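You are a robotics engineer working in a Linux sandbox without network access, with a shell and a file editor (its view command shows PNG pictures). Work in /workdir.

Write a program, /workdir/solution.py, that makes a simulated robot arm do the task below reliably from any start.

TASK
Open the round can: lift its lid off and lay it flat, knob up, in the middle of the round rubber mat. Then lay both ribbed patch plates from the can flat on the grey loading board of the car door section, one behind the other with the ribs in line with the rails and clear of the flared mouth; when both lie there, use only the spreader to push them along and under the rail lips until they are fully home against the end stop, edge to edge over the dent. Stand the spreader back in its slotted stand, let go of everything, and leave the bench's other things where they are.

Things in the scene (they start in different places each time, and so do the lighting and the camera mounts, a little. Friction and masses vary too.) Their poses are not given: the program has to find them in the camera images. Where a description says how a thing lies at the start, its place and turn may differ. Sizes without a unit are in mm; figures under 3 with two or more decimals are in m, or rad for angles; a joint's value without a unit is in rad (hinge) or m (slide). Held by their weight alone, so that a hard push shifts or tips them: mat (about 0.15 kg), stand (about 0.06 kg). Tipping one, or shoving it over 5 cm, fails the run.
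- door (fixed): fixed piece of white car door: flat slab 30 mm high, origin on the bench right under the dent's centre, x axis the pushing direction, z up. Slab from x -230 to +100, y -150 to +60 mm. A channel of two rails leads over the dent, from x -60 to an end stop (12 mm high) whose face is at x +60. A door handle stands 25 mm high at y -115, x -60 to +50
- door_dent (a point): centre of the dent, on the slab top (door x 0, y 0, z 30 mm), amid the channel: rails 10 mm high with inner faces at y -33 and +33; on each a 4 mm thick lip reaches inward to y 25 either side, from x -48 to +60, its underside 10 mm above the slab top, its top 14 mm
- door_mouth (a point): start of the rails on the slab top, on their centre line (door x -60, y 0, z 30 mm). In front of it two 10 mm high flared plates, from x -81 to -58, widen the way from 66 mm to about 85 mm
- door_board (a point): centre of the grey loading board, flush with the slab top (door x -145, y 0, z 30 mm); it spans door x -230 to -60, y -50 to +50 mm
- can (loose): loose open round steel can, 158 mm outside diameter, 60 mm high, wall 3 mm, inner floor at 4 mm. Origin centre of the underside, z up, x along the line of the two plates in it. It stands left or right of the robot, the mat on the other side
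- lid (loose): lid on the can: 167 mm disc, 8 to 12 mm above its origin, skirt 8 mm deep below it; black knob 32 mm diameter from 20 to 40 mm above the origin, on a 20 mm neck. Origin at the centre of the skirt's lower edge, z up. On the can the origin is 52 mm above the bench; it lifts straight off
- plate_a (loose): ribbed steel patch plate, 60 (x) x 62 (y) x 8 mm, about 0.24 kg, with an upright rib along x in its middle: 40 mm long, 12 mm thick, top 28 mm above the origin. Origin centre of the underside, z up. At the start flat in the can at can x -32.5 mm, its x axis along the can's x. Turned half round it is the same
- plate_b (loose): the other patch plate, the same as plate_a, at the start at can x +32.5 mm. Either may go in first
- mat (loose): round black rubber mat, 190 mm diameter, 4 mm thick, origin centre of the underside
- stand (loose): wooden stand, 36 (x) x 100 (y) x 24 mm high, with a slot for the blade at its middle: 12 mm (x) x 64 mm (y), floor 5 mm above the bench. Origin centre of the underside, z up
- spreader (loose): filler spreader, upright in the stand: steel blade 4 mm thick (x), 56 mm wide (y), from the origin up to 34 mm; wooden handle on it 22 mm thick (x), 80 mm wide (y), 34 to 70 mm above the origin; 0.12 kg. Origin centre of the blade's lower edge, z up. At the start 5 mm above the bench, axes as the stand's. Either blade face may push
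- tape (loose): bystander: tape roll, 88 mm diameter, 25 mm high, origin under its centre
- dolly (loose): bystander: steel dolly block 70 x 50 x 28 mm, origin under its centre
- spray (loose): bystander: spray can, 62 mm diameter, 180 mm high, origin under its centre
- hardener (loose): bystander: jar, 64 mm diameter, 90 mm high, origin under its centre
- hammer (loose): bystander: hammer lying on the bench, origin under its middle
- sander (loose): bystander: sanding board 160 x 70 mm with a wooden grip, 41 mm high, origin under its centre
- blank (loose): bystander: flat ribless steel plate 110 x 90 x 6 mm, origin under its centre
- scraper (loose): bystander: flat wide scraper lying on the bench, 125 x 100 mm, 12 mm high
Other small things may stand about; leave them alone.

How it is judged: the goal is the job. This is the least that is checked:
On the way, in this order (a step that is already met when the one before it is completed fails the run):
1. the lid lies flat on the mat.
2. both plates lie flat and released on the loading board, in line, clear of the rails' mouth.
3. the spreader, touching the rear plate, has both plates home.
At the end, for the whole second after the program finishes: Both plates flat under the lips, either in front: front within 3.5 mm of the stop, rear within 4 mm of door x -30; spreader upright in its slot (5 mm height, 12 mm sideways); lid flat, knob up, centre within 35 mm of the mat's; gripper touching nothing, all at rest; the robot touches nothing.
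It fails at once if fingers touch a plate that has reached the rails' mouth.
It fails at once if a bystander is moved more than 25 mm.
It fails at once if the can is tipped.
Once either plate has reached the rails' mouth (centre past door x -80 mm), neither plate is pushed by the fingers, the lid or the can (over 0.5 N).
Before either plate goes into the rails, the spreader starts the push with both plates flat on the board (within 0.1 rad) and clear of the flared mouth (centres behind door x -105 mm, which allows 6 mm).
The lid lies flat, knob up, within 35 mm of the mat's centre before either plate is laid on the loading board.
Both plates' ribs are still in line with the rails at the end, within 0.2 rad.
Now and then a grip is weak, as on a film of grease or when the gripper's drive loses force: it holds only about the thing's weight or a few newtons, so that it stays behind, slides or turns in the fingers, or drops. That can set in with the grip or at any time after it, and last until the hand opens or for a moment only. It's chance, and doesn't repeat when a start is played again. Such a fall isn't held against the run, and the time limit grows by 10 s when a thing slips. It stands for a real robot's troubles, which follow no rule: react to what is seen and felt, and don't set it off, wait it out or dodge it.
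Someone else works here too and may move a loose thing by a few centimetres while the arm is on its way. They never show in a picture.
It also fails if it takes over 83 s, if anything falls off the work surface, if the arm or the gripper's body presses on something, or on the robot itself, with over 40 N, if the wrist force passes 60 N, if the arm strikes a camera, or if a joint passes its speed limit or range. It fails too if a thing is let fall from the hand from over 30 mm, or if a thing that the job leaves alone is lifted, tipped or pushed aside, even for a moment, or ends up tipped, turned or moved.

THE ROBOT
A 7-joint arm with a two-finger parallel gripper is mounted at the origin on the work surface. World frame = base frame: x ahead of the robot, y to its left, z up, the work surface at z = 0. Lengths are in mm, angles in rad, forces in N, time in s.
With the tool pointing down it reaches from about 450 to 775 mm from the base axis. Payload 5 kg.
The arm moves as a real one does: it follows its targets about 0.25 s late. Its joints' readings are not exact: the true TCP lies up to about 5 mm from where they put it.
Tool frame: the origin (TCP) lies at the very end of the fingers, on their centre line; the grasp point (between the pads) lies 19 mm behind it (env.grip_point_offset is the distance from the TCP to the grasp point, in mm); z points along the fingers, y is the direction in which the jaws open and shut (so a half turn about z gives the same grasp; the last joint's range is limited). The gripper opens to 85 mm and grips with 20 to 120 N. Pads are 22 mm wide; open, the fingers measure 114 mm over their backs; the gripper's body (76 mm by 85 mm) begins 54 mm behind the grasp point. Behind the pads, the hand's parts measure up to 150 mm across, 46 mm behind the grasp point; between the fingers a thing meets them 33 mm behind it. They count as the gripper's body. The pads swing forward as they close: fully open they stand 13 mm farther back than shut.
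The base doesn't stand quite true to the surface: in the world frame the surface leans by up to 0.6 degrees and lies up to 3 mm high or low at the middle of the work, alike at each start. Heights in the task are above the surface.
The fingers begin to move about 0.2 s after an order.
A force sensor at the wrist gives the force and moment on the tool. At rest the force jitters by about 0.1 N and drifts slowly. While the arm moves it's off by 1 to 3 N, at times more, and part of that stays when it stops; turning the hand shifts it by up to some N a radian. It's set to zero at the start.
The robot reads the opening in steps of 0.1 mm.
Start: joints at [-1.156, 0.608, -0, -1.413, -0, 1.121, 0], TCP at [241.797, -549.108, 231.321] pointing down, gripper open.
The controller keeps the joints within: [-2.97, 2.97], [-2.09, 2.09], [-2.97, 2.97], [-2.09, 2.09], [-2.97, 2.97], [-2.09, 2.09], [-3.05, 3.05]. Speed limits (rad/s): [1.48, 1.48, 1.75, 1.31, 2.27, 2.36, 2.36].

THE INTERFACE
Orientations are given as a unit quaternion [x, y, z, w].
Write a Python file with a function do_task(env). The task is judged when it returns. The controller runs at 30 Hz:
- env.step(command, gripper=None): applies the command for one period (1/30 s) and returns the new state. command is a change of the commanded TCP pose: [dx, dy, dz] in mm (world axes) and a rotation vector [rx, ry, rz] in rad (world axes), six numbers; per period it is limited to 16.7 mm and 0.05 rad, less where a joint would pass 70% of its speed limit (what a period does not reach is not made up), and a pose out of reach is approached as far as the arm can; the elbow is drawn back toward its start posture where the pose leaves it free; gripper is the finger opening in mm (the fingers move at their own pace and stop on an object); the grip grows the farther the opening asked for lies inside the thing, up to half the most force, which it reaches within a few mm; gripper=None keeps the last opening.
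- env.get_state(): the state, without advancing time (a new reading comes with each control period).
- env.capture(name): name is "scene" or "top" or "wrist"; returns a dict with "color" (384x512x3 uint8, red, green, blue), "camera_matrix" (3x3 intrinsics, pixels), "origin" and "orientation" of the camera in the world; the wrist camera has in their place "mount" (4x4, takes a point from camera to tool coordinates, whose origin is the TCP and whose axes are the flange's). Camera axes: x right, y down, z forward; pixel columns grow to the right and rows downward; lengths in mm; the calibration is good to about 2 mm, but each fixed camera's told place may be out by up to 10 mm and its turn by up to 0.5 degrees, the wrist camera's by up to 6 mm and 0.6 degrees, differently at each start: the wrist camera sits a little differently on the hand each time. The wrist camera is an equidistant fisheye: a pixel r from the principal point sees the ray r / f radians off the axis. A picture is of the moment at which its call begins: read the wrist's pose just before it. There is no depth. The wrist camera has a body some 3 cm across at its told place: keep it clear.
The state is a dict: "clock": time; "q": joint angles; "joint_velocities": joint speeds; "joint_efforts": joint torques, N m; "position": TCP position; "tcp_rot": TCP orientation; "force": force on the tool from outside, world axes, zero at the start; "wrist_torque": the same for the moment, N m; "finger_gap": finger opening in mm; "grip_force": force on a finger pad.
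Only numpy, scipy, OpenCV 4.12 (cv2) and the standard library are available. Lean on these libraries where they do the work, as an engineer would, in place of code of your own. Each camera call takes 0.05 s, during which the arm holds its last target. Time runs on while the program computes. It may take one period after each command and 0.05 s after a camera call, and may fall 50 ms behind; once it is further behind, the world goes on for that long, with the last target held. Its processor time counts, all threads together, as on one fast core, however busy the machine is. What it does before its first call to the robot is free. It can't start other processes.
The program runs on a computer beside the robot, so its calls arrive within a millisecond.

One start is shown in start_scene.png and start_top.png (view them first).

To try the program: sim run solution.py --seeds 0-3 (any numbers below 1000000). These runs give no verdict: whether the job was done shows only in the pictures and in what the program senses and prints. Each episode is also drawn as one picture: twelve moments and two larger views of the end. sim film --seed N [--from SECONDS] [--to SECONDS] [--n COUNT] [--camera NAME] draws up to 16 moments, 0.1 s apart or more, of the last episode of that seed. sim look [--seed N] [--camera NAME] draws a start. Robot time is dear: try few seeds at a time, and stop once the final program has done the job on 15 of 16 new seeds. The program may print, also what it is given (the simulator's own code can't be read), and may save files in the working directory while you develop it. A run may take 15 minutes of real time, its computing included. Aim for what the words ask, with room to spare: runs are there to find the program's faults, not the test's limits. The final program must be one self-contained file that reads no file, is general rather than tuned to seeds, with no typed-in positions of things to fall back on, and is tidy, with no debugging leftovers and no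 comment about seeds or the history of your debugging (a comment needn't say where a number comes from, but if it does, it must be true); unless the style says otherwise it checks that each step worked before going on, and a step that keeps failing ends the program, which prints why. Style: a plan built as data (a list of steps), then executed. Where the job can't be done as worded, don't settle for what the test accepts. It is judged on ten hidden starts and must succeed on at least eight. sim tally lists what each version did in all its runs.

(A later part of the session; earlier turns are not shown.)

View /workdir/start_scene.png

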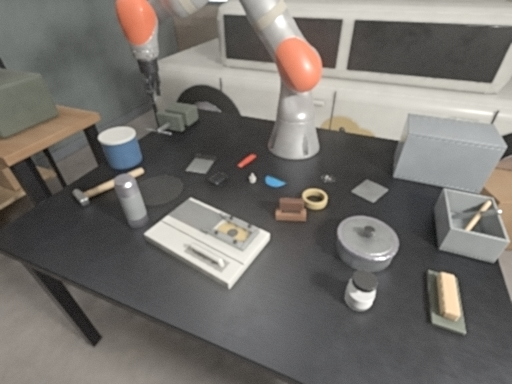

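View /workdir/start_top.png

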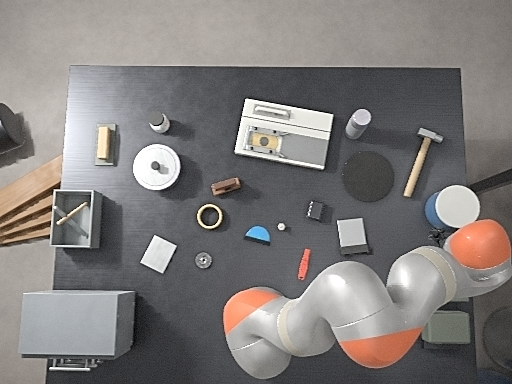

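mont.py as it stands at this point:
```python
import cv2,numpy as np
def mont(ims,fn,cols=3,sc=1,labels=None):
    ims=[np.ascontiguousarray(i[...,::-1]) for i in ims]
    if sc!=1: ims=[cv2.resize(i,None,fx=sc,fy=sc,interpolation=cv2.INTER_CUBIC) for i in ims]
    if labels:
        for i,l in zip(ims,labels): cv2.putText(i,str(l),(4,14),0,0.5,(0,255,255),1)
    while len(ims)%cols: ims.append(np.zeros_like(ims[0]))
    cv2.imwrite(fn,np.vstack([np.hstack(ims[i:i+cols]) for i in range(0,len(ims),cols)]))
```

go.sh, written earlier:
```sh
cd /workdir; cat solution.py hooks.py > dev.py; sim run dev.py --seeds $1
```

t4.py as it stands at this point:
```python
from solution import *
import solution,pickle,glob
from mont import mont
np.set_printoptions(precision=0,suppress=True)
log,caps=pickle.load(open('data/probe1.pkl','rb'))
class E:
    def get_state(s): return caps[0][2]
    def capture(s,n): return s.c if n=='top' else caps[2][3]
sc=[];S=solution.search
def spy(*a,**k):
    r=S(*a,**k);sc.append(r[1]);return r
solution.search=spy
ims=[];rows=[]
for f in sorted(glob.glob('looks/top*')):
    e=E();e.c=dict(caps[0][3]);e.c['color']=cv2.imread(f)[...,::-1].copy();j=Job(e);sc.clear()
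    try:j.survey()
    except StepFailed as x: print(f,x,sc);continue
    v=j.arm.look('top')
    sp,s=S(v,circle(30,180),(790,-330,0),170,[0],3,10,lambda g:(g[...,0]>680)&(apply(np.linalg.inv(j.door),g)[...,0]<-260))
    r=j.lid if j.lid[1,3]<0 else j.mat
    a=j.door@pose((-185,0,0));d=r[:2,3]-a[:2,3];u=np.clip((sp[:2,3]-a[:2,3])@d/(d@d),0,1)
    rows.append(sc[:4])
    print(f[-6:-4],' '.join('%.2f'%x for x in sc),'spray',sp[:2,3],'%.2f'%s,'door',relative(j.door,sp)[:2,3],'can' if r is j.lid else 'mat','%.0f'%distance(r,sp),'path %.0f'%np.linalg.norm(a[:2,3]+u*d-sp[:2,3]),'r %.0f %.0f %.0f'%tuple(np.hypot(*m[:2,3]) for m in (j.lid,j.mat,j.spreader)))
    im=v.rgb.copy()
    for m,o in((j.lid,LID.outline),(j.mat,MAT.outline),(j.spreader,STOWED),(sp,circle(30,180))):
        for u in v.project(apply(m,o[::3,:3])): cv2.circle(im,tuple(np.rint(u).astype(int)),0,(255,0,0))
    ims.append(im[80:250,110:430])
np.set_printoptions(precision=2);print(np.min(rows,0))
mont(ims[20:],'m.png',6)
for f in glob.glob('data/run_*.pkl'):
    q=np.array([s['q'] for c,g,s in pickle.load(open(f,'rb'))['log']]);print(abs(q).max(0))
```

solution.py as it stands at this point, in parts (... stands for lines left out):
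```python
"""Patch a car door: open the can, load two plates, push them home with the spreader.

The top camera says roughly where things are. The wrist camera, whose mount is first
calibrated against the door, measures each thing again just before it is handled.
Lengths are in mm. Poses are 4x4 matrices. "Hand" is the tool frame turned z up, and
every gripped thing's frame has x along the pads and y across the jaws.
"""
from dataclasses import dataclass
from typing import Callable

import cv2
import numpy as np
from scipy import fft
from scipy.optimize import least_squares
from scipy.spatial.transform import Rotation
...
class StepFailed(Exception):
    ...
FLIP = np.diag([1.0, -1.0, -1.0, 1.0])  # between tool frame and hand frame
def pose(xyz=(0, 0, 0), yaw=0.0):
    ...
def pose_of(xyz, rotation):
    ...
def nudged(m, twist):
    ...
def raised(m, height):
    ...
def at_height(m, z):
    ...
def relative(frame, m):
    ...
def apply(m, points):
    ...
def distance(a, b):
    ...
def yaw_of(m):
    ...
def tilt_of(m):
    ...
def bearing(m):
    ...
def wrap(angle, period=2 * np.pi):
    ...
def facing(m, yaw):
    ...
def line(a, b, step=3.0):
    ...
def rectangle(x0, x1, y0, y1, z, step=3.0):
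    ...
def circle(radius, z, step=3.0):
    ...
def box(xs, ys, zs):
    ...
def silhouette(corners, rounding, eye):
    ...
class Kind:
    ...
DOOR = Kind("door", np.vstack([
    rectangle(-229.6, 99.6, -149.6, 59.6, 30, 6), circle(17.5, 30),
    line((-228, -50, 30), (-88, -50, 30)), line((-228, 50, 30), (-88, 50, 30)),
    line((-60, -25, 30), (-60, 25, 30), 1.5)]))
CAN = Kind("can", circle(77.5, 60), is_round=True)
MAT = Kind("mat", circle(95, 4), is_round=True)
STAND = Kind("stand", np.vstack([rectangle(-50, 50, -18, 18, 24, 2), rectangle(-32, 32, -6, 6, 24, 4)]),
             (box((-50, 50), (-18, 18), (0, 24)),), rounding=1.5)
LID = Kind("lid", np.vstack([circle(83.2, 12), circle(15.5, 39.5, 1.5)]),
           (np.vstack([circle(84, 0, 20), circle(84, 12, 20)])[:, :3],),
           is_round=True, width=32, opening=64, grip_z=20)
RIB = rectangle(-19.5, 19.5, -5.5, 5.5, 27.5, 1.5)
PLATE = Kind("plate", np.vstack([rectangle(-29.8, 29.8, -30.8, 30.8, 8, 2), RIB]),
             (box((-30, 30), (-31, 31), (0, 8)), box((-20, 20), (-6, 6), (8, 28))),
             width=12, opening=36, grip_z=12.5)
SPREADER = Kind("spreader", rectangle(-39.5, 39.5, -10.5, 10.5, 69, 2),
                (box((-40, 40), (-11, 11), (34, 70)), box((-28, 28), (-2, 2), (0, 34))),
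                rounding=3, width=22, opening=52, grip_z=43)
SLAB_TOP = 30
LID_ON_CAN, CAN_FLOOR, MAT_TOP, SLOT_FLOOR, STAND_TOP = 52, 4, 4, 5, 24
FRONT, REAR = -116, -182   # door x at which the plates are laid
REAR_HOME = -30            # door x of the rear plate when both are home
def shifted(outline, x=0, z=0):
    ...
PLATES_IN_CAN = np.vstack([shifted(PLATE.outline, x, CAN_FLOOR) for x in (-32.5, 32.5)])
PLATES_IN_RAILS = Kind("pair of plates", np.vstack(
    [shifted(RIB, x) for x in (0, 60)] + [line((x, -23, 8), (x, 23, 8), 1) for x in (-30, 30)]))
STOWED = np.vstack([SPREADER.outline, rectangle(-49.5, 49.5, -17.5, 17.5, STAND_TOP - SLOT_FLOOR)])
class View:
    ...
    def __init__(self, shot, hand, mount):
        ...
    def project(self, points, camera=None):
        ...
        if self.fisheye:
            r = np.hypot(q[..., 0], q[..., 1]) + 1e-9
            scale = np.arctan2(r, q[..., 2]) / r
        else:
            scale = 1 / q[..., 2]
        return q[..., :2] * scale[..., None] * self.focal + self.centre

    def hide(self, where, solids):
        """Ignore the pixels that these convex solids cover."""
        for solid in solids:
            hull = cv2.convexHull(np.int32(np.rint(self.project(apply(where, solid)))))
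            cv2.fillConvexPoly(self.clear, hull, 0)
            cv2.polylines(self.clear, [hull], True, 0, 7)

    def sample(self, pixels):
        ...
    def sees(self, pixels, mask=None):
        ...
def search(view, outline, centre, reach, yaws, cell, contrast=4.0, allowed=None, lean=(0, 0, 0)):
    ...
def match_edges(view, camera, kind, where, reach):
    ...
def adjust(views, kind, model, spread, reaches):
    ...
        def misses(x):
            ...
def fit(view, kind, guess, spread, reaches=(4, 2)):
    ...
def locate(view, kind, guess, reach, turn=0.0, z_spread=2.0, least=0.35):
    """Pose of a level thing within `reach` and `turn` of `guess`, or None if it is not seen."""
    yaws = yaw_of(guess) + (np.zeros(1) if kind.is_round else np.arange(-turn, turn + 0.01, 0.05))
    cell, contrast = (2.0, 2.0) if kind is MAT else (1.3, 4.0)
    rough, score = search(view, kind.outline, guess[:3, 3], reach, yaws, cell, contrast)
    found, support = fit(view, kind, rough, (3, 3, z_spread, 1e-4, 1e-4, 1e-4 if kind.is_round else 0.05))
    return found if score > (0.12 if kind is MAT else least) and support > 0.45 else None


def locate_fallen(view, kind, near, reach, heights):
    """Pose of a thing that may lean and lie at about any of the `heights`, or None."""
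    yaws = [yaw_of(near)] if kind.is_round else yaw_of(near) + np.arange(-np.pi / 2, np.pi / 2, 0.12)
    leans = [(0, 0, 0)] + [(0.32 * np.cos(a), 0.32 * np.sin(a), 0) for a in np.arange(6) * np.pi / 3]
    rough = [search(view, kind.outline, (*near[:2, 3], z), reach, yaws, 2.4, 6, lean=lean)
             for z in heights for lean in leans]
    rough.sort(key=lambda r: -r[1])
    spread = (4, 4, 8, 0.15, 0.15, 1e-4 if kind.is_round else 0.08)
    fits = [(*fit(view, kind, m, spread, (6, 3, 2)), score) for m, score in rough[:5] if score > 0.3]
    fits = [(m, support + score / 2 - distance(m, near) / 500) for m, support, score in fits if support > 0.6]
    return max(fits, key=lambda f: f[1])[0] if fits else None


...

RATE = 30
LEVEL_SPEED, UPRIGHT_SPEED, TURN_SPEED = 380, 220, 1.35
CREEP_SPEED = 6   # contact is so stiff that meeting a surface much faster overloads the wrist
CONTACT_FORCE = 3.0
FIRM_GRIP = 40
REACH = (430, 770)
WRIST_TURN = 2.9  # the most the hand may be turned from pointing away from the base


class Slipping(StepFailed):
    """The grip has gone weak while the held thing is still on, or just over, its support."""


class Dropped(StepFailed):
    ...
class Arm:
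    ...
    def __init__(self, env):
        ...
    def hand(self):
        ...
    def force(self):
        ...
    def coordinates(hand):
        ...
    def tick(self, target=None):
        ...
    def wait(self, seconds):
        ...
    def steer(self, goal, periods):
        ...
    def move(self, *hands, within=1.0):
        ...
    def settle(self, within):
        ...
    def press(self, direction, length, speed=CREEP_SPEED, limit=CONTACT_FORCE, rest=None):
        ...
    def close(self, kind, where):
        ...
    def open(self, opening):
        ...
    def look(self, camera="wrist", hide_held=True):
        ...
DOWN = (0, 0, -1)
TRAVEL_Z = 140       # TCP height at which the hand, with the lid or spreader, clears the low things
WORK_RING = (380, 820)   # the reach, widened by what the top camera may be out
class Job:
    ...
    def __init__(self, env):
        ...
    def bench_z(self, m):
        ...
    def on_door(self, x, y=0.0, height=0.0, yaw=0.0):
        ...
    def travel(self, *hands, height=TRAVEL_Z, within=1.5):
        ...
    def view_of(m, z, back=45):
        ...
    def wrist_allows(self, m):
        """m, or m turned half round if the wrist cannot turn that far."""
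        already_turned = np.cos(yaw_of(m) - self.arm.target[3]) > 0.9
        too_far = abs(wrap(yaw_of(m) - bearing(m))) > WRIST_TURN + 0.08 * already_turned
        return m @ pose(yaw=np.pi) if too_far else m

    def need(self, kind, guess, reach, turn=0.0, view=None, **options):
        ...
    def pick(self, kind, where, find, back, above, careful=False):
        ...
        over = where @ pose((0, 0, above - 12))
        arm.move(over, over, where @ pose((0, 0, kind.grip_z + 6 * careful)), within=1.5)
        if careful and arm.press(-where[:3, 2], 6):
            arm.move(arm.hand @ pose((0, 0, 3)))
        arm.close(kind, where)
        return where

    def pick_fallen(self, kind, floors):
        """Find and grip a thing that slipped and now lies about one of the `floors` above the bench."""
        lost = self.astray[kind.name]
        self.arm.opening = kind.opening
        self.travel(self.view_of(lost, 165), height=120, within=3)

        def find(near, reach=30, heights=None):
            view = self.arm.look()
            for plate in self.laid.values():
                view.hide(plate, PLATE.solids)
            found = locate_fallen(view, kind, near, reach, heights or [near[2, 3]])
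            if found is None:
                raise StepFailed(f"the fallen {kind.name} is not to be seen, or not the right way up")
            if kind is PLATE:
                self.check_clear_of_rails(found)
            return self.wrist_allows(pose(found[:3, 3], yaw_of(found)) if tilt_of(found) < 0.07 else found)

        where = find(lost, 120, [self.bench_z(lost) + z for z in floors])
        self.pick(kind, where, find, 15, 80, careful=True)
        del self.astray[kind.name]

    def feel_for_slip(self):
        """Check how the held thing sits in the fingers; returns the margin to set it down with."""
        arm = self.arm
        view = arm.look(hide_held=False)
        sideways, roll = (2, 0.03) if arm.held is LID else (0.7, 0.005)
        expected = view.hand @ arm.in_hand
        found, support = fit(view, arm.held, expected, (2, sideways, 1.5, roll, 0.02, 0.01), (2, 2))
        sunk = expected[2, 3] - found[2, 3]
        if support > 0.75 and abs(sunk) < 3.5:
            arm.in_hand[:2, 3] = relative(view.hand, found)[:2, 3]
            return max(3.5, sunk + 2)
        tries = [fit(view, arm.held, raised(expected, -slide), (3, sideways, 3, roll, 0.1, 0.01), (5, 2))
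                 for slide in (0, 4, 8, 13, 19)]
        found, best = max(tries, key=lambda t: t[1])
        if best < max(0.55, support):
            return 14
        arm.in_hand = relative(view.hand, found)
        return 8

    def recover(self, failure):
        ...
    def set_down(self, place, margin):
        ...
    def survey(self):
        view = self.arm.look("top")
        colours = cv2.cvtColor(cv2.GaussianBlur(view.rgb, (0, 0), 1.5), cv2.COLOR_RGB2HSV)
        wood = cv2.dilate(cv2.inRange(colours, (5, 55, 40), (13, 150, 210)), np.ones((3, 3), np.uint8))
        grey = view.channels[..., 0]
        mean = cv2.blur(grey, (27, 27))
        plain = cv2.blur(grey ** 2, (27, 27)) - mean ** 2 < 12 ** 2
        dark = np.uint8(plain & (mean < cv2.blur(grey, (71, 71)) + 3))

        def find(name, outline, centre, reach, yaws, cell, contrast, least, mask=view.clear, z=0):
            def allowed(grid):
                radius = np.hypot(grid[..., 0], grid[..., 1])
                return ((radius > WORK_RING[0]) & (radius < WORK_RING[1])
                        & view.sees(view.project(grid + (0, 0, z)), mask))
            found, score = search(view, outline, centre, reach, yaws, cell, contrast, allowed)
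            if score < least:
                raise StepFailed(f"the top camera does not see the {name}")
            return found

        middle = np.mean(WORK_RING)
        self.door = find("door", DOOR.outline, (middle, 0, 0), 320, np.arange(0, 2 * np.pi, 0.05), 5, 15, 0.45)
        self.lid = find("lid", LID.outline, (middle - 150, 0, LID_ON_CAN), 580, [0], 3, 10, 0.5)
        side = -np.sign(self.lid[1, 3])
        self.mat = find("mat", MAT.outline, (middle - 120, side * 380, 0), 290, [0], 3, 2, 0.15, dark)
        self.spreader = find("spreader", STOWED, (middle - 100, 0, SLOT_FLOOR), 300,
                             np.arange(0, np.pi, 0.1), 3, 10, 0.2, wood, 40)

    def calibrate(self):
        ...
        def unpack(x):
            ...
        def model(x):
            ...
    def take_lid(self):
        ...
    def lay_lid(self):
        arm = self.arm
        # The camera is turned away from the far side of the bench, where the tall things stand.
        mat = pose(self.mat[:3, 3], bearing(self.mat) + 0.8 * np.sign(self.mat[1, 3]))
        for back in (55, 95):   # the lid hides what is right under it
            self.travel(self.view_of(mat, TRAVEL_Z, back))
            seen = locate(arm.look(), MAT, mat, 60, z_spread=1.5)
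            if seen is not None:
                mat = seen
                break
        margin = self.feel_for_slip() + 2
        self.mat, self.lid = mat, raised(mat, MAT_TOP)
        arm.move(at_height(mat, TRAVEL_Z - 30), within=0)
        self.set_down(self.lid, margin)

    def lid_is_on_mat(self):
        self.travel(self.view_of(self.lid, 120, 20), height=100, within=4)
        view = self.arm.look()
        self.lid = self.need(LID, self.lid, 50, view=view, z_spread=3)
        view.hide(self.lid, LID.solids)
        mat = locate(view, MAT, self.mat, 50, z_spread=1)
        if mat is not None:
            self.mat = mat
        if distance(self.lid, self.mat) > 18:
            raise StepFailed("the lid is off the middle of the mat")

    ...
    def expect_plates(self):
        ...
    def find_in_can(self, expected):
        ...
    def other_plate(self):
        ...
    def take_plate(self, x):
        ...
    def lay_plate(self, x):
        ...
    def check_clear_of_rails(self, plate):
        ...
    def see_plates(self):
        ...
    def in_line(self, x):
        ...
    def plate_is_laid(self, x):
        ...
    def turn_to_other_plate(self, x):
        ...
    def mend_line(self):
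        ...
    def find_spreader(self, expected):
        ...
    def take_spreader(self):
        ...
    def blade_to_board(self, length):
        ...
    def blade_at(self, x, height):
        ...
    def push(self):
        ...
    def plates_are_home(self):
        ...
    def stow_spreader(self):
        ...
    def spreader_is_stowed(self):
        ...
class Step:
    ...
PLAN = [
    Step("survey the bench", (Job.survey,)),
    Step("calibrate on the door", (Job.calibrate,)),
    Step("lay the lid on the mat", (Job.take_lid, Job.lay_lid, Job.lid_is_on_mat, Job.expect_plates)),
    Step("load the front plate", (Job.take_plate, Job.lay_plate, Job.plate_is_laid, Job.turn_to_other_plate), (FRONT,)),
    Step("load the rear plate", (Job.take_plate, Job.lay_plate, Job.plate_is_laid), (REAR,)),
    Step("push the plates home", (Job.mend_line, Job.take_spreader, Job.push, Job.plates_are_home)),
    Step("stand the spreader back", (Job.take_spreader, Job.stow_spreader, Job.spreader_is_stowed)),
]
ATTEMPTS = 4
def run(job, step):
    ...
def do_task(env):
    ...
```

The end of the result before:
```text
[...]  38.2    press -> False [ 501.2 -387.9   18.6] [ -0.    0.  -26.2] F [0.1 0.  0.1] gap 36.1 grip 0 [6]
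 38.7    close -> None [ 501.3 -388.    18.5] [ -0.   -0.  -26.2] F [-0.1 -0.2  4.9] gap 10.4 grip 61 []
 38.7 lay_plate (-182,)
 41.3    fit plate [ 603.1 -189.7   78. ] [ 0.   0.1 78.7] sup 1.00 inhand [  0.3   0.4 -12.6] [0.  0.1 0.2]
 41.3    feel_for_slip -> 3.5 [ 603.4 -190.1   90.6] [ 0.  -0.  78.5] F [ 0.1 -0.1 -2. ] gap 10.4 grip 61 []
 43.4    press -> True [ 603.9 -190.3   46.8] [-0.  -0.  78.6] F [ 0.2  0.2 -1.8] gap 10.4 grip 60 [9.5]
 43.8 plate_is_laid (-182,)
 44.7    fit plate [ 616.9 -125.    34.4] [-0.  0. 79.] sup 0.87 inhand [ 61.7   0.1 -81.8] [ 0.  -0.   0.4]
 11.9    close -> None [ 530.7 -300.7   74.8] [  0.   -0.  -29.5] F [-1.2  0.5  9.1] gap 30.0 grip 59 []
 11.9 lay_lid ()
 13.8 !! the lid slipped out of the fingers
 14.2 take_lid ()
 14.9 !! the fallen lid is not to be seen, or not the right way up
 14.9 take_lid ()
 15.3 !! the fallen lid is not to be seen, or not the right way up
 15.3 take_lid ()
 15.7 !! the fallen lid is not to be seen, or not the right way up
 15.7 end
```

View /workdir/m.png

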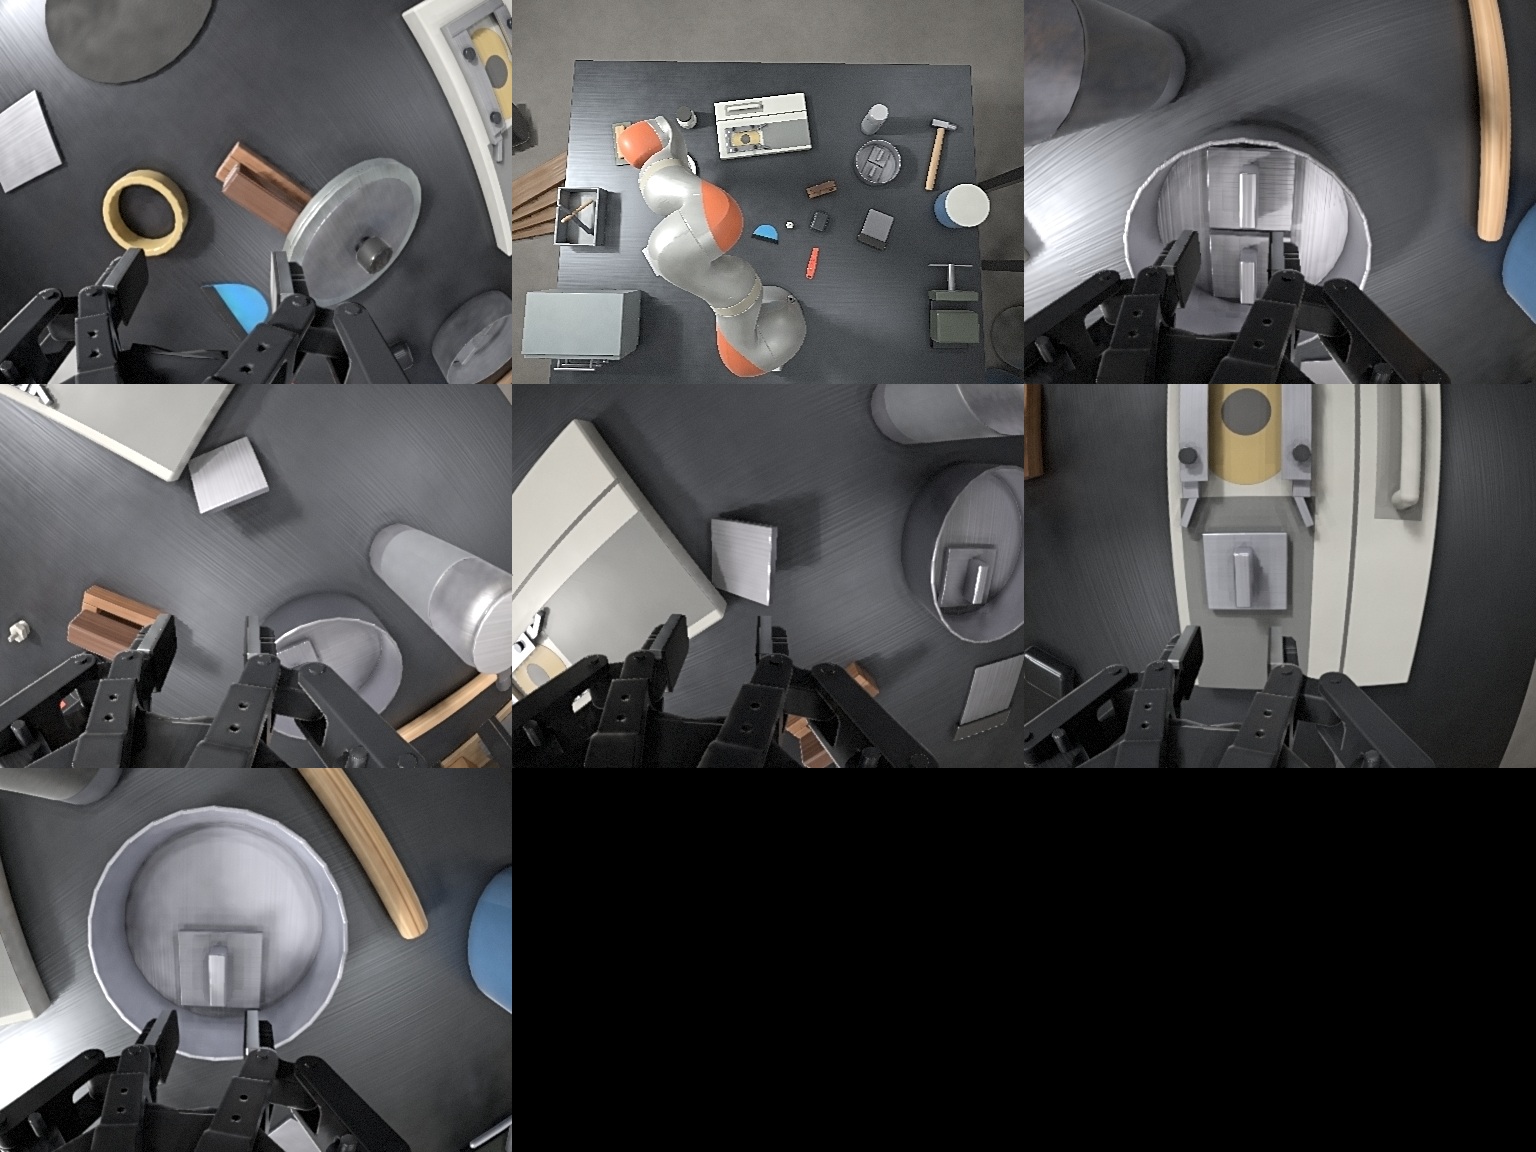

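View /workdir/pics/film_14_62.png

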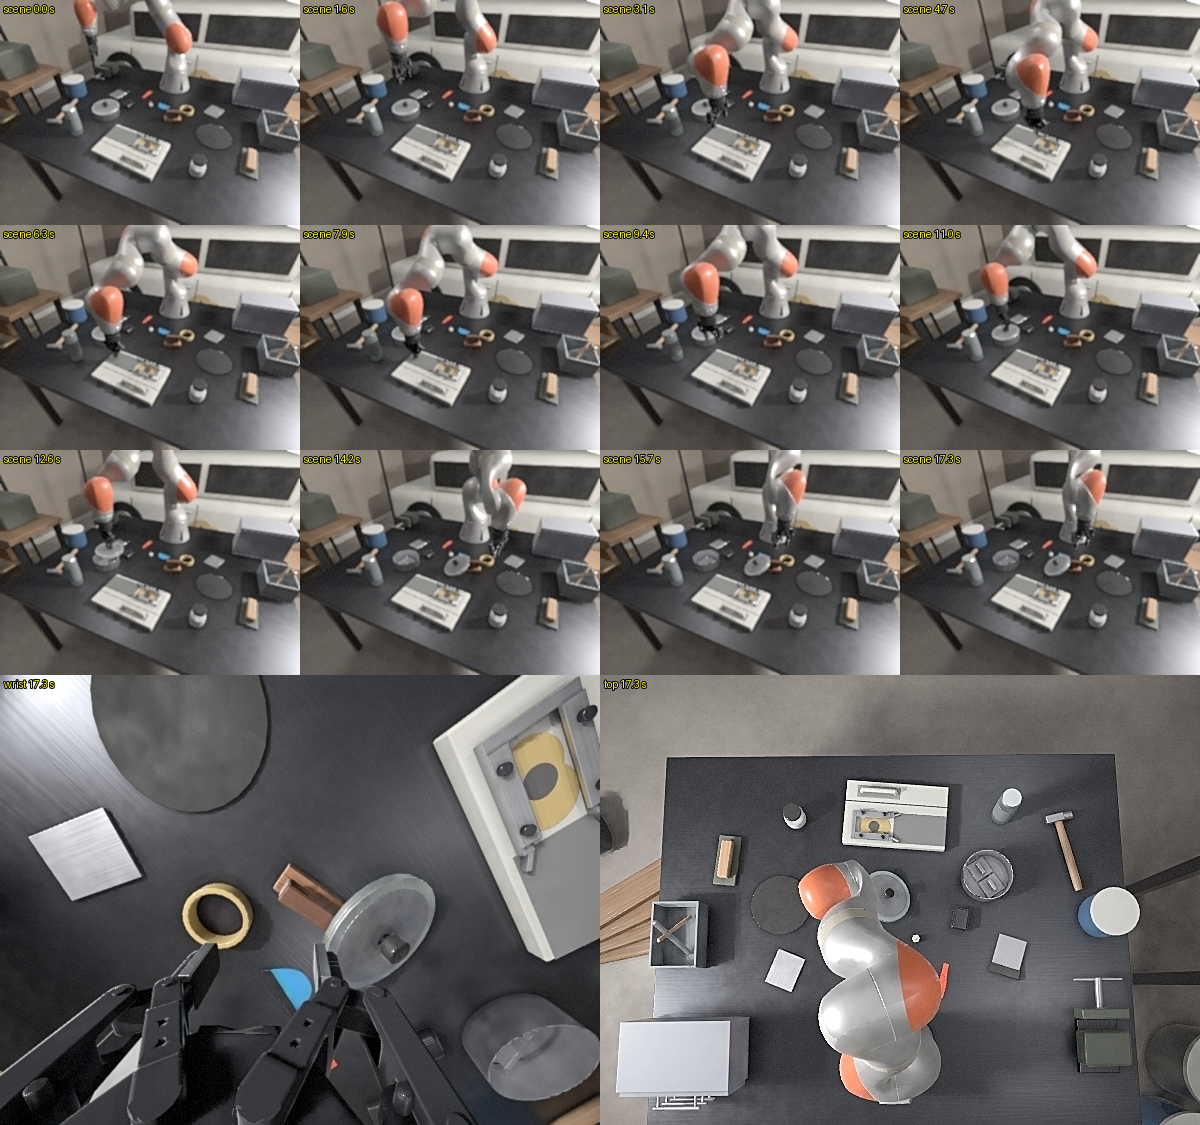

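```bash
cd /workdir; head -5 data/run_18906.txt; cat > t5.py <<'E'
from solution import *
import pickle
from mont import mont
D=pickle.load(open('data/run_18906.pkl','rb'))
c=[c for c in D['caps'] if c[0]=='top'][0][2]
v=View(c,None,None)
ims=[v.rgb[100:270,90:290]]
for k,(g,o) in enumerate(((3,-150),(5,128),(5,128))):
    ims.append(np.dstack([np.uint8((v.channels[100:270,90:290,k]*g+o).clip(0,255))]*3))
mont(ims,'m.png',2,3)
E
python3 t5.py
```

View /workdir/m.png

```text
  0.0 survey ()
  0.0    search n=344 [675.  55.   0.] [ 0.   0.  85.9] 0.83
  0.0    search n=239 [ 510. -300.   52.] [0. 0. 0.] 0.92
  0.0    search n=199 [333. 566.   0.] [0. 0. 0.] 0.28
  0.0    search n=190 [410. 108.   5.] [  0.    0.  103.1] 0.56
```

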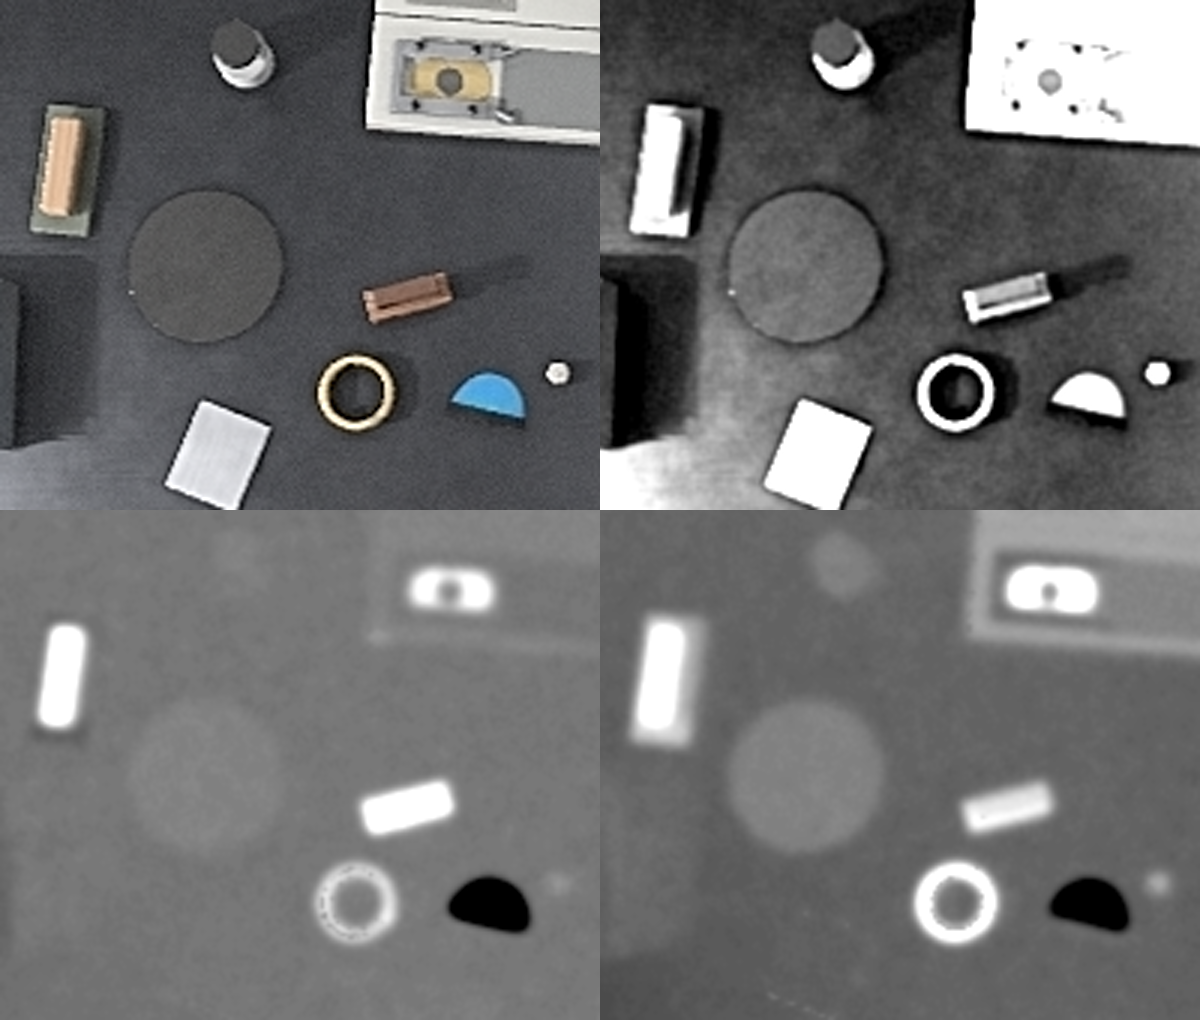

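```bash
cd /workdir; python3 - <<'E'
s=open('solution.py').read()
def rep(a,b,n=1):
    global s
    assert s.count(a)==n,(a,s.count(a))
    s=s.replace(a,b)
def between(a,b,new):
    global s
    i=s.index(a);j=s.index(b,i);s=s[:i]+new+s[j:]
rep("from dataclasses import dataclass\n","import copy\nfrom dataclasses import dataclass\n")
rep('''    def hide(self''','''    def by_tint(self):
        """The view with colour stressed: the mat may be as dark as the bench, but is less blue."""
        view = copy.copy(self)
        view.channels = self.channels * np.float32([0.4, 2.5, 2.5])
        return view

    def hide(self''')
rep('''    cell, contrast = (2.0, 2.0) if kind is MAT else (1.3, 4.0)
    rough, score = search(view, kind.outline, guess[:3, 3], reach, yaws, cell, contrast)
''','''    if kind is MAT:
        rough, score = search(view.by_tint(), kind.outline, guess[:3, 3], reach, yaws, 2.5, 2)
    else:
        rough, score = search(view, kind.outline, guess[:3, 3], reach, yaws, 1.3)
''')
rep("score > (0.12 if kind is MAT else least)","score > least")
rep("MAT, mat, 60, z_spread=1.5)","MAT, mat, 60, z_spread=1.5, least=0.15)")
rep("MAT, self.mat, 50, z_spread=1)","MAT, self.mat, 50, z_spread=1, least=0.2)")
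rep("def find(name, outline, centre, reach, yaws, cell, contrast, least, mask=view.clear, z=0):","def find(name, outline, centre, reach, yaws, cell, contrast, least, mask=view.clear, z=0, view=view):")
rep("[0], 3, 2, 0.15, dark)","[0], 4, 2, 0.3, dark,\n                        view=view.by_tint())")
between("    leans = [(0, 0, 0)]","    rough = [search",'''    leans = [(0, 0, 0)] + [(lean * np.cos(a), lean * np.sin(a), 0) for a in np.arange(6) * np.pi / 3
                           for lean in ((0.32, 0.62) if kind.is_round else (0.32,))]
''')
rep("fits if support > 0.6]","fits if support > 0.8]")
between("    def pick_fallen","    def feel_for_slip",'''    def pick_fallen(self, kind, floors):
        """Find and grip a thing that slipped and now lies about one of the `floors` above the bench."""
        arm, lost = self.arm, self.astray[kind.name]
        arm.opening = kind.opening

        def look_for(near, reach, heights):
            view = arm.look()
            for plate in self.laid.values():
                view.hide(plate, PLATE.solids)
            return locate_fallen(view, kind, near, reach, heights)

        def graspable(found):
            if found is None:
                raise StepFailed(f"the fallen {kind.name} is not to be seen, or not the right way up")
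            if kind is PLATE:
                self.check_clear_of_rails(found)
            return self.wrist_allows(pose(found[:3, 3], yaw_of(found)) if tilt_of(found) < 0.07 else found)

        for z, reach in ((175, 110), (280, 200)):
            self.travel(self.view_of(lost, z), height=120, within=3)
            where = look_for(lost, reach, [self.bench_z(lost) + floor for floor in floors])
            if where is not None:
                break
        self.pick(kind, graspable(where), lambda m: graspable(look_for(m, 30, [m[2, 3]])), 15, 90, careful=True)
        del self.astray[kind.name]
        if tilt_of(arm.hand) > 0.05:
            clear = at_height(arm.hand, TRAVEL_Z + 25)
            arm.move(clear, pose(clear[:3, 3], yaw_of(clear)), within=5)

''')
rep("WRIST_TURN = 2.9 ","WRIST_TURN = 2.95 ")
rep("0.08 * already_turned","0.05 * already_turned")
open('solution.py','w').write(s)
E
sed -i 's/rows.append(sc\[:4\])/rows.append(sc[:4])/' t4.py; python3 t4.py | awk '{printf "%s:%s ", $1,$4} /^\[0/{print}'; echo
sh go.sh 62 "(1,1.7,35,.12)"; sh go.sh 12 "(2,1.5,15,.12),(5,6.5,21.7,99)"
```

View /workdir/m.png

```text
10:0.70 11:0.81 12:0.88 13:0.79 14:0.57 15:0.59 16:0.76 17:0.63 18:0.77 19:0.64 20:0.81 21:0.80 22:0.75 23:0.83 24:0.77 25:0.87 26:0.81 27:0.72 28:0.66 29:0.85 30:0.84 31:0.83 32:0.91 33:0.66 34:0.76 35:0.89 36:0.91 37:0.79 38:0.87 39:0.60 40:0.84 41:0.87 42:0.68 43:0.90 44:0.56 45:0.89 46:0.70 47:0.81 48:0.88 49:0.73 50:0.71 51:0.87 52:0.73 53:0.77 54:0.72 55:0.88 56:0.94 57:0.79 58:0.91 59:0.79 60:0.91 61:0.80 looks/top_62.png:camera 63:0.74 64:0.62 65:0.71 66:0.62 67:0.81 68:0.81 69:0.83 70:0.91 71:0.65 72:0.90 73:0.64 74:0.97 75:0.76 76:0.87 77:0.75 78:0.93 79:0.63 80:0.87 81:0.78 82:0.96 83:0.88 84:0.94 85:0.78 86:0.84 87:0.79 88:0.77 89:0.82 [0.65:0.34] [0.65 0.78 0.56 0.34]
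[1.16:1.71 [1.16:2. [1.16:2.05 
seed 62: ran (2.1 s, 0.55 s of it while the program computed)
  peaks (forces smoothed over 0.04 s; joint_speed as a share of its limit): {'wrist_N': 0.02, 'joint_speed': 0.0}
  printed:
    survey the bench: the top camera does not see the mat
    survey the bench: the top camera does not see the mat
    survey the bench: the top camera does not see the mat
    survey the bench: the top camera does not see the mat
    gave up trying to survey the bench: the top camera does not see the mat
    tag 18906 t=0.0
1 run
seed 12: stopped at 36.58 s: the force at the wrist passed 60 N (36.58 s, 0.56 s of it while the program computed)
  peaks (forces smoothed over 0.04 s; joint_speed as a share of its limit): {'wrist_N': 60.84, 'joint_speed': 0.49}
  printed:
    load the front plate: the plate slipped out of the fingers
    tag 18018 t=36.6
seed 12 drawn, picture: /workdir/pics/film_18_12.png
1 run
```

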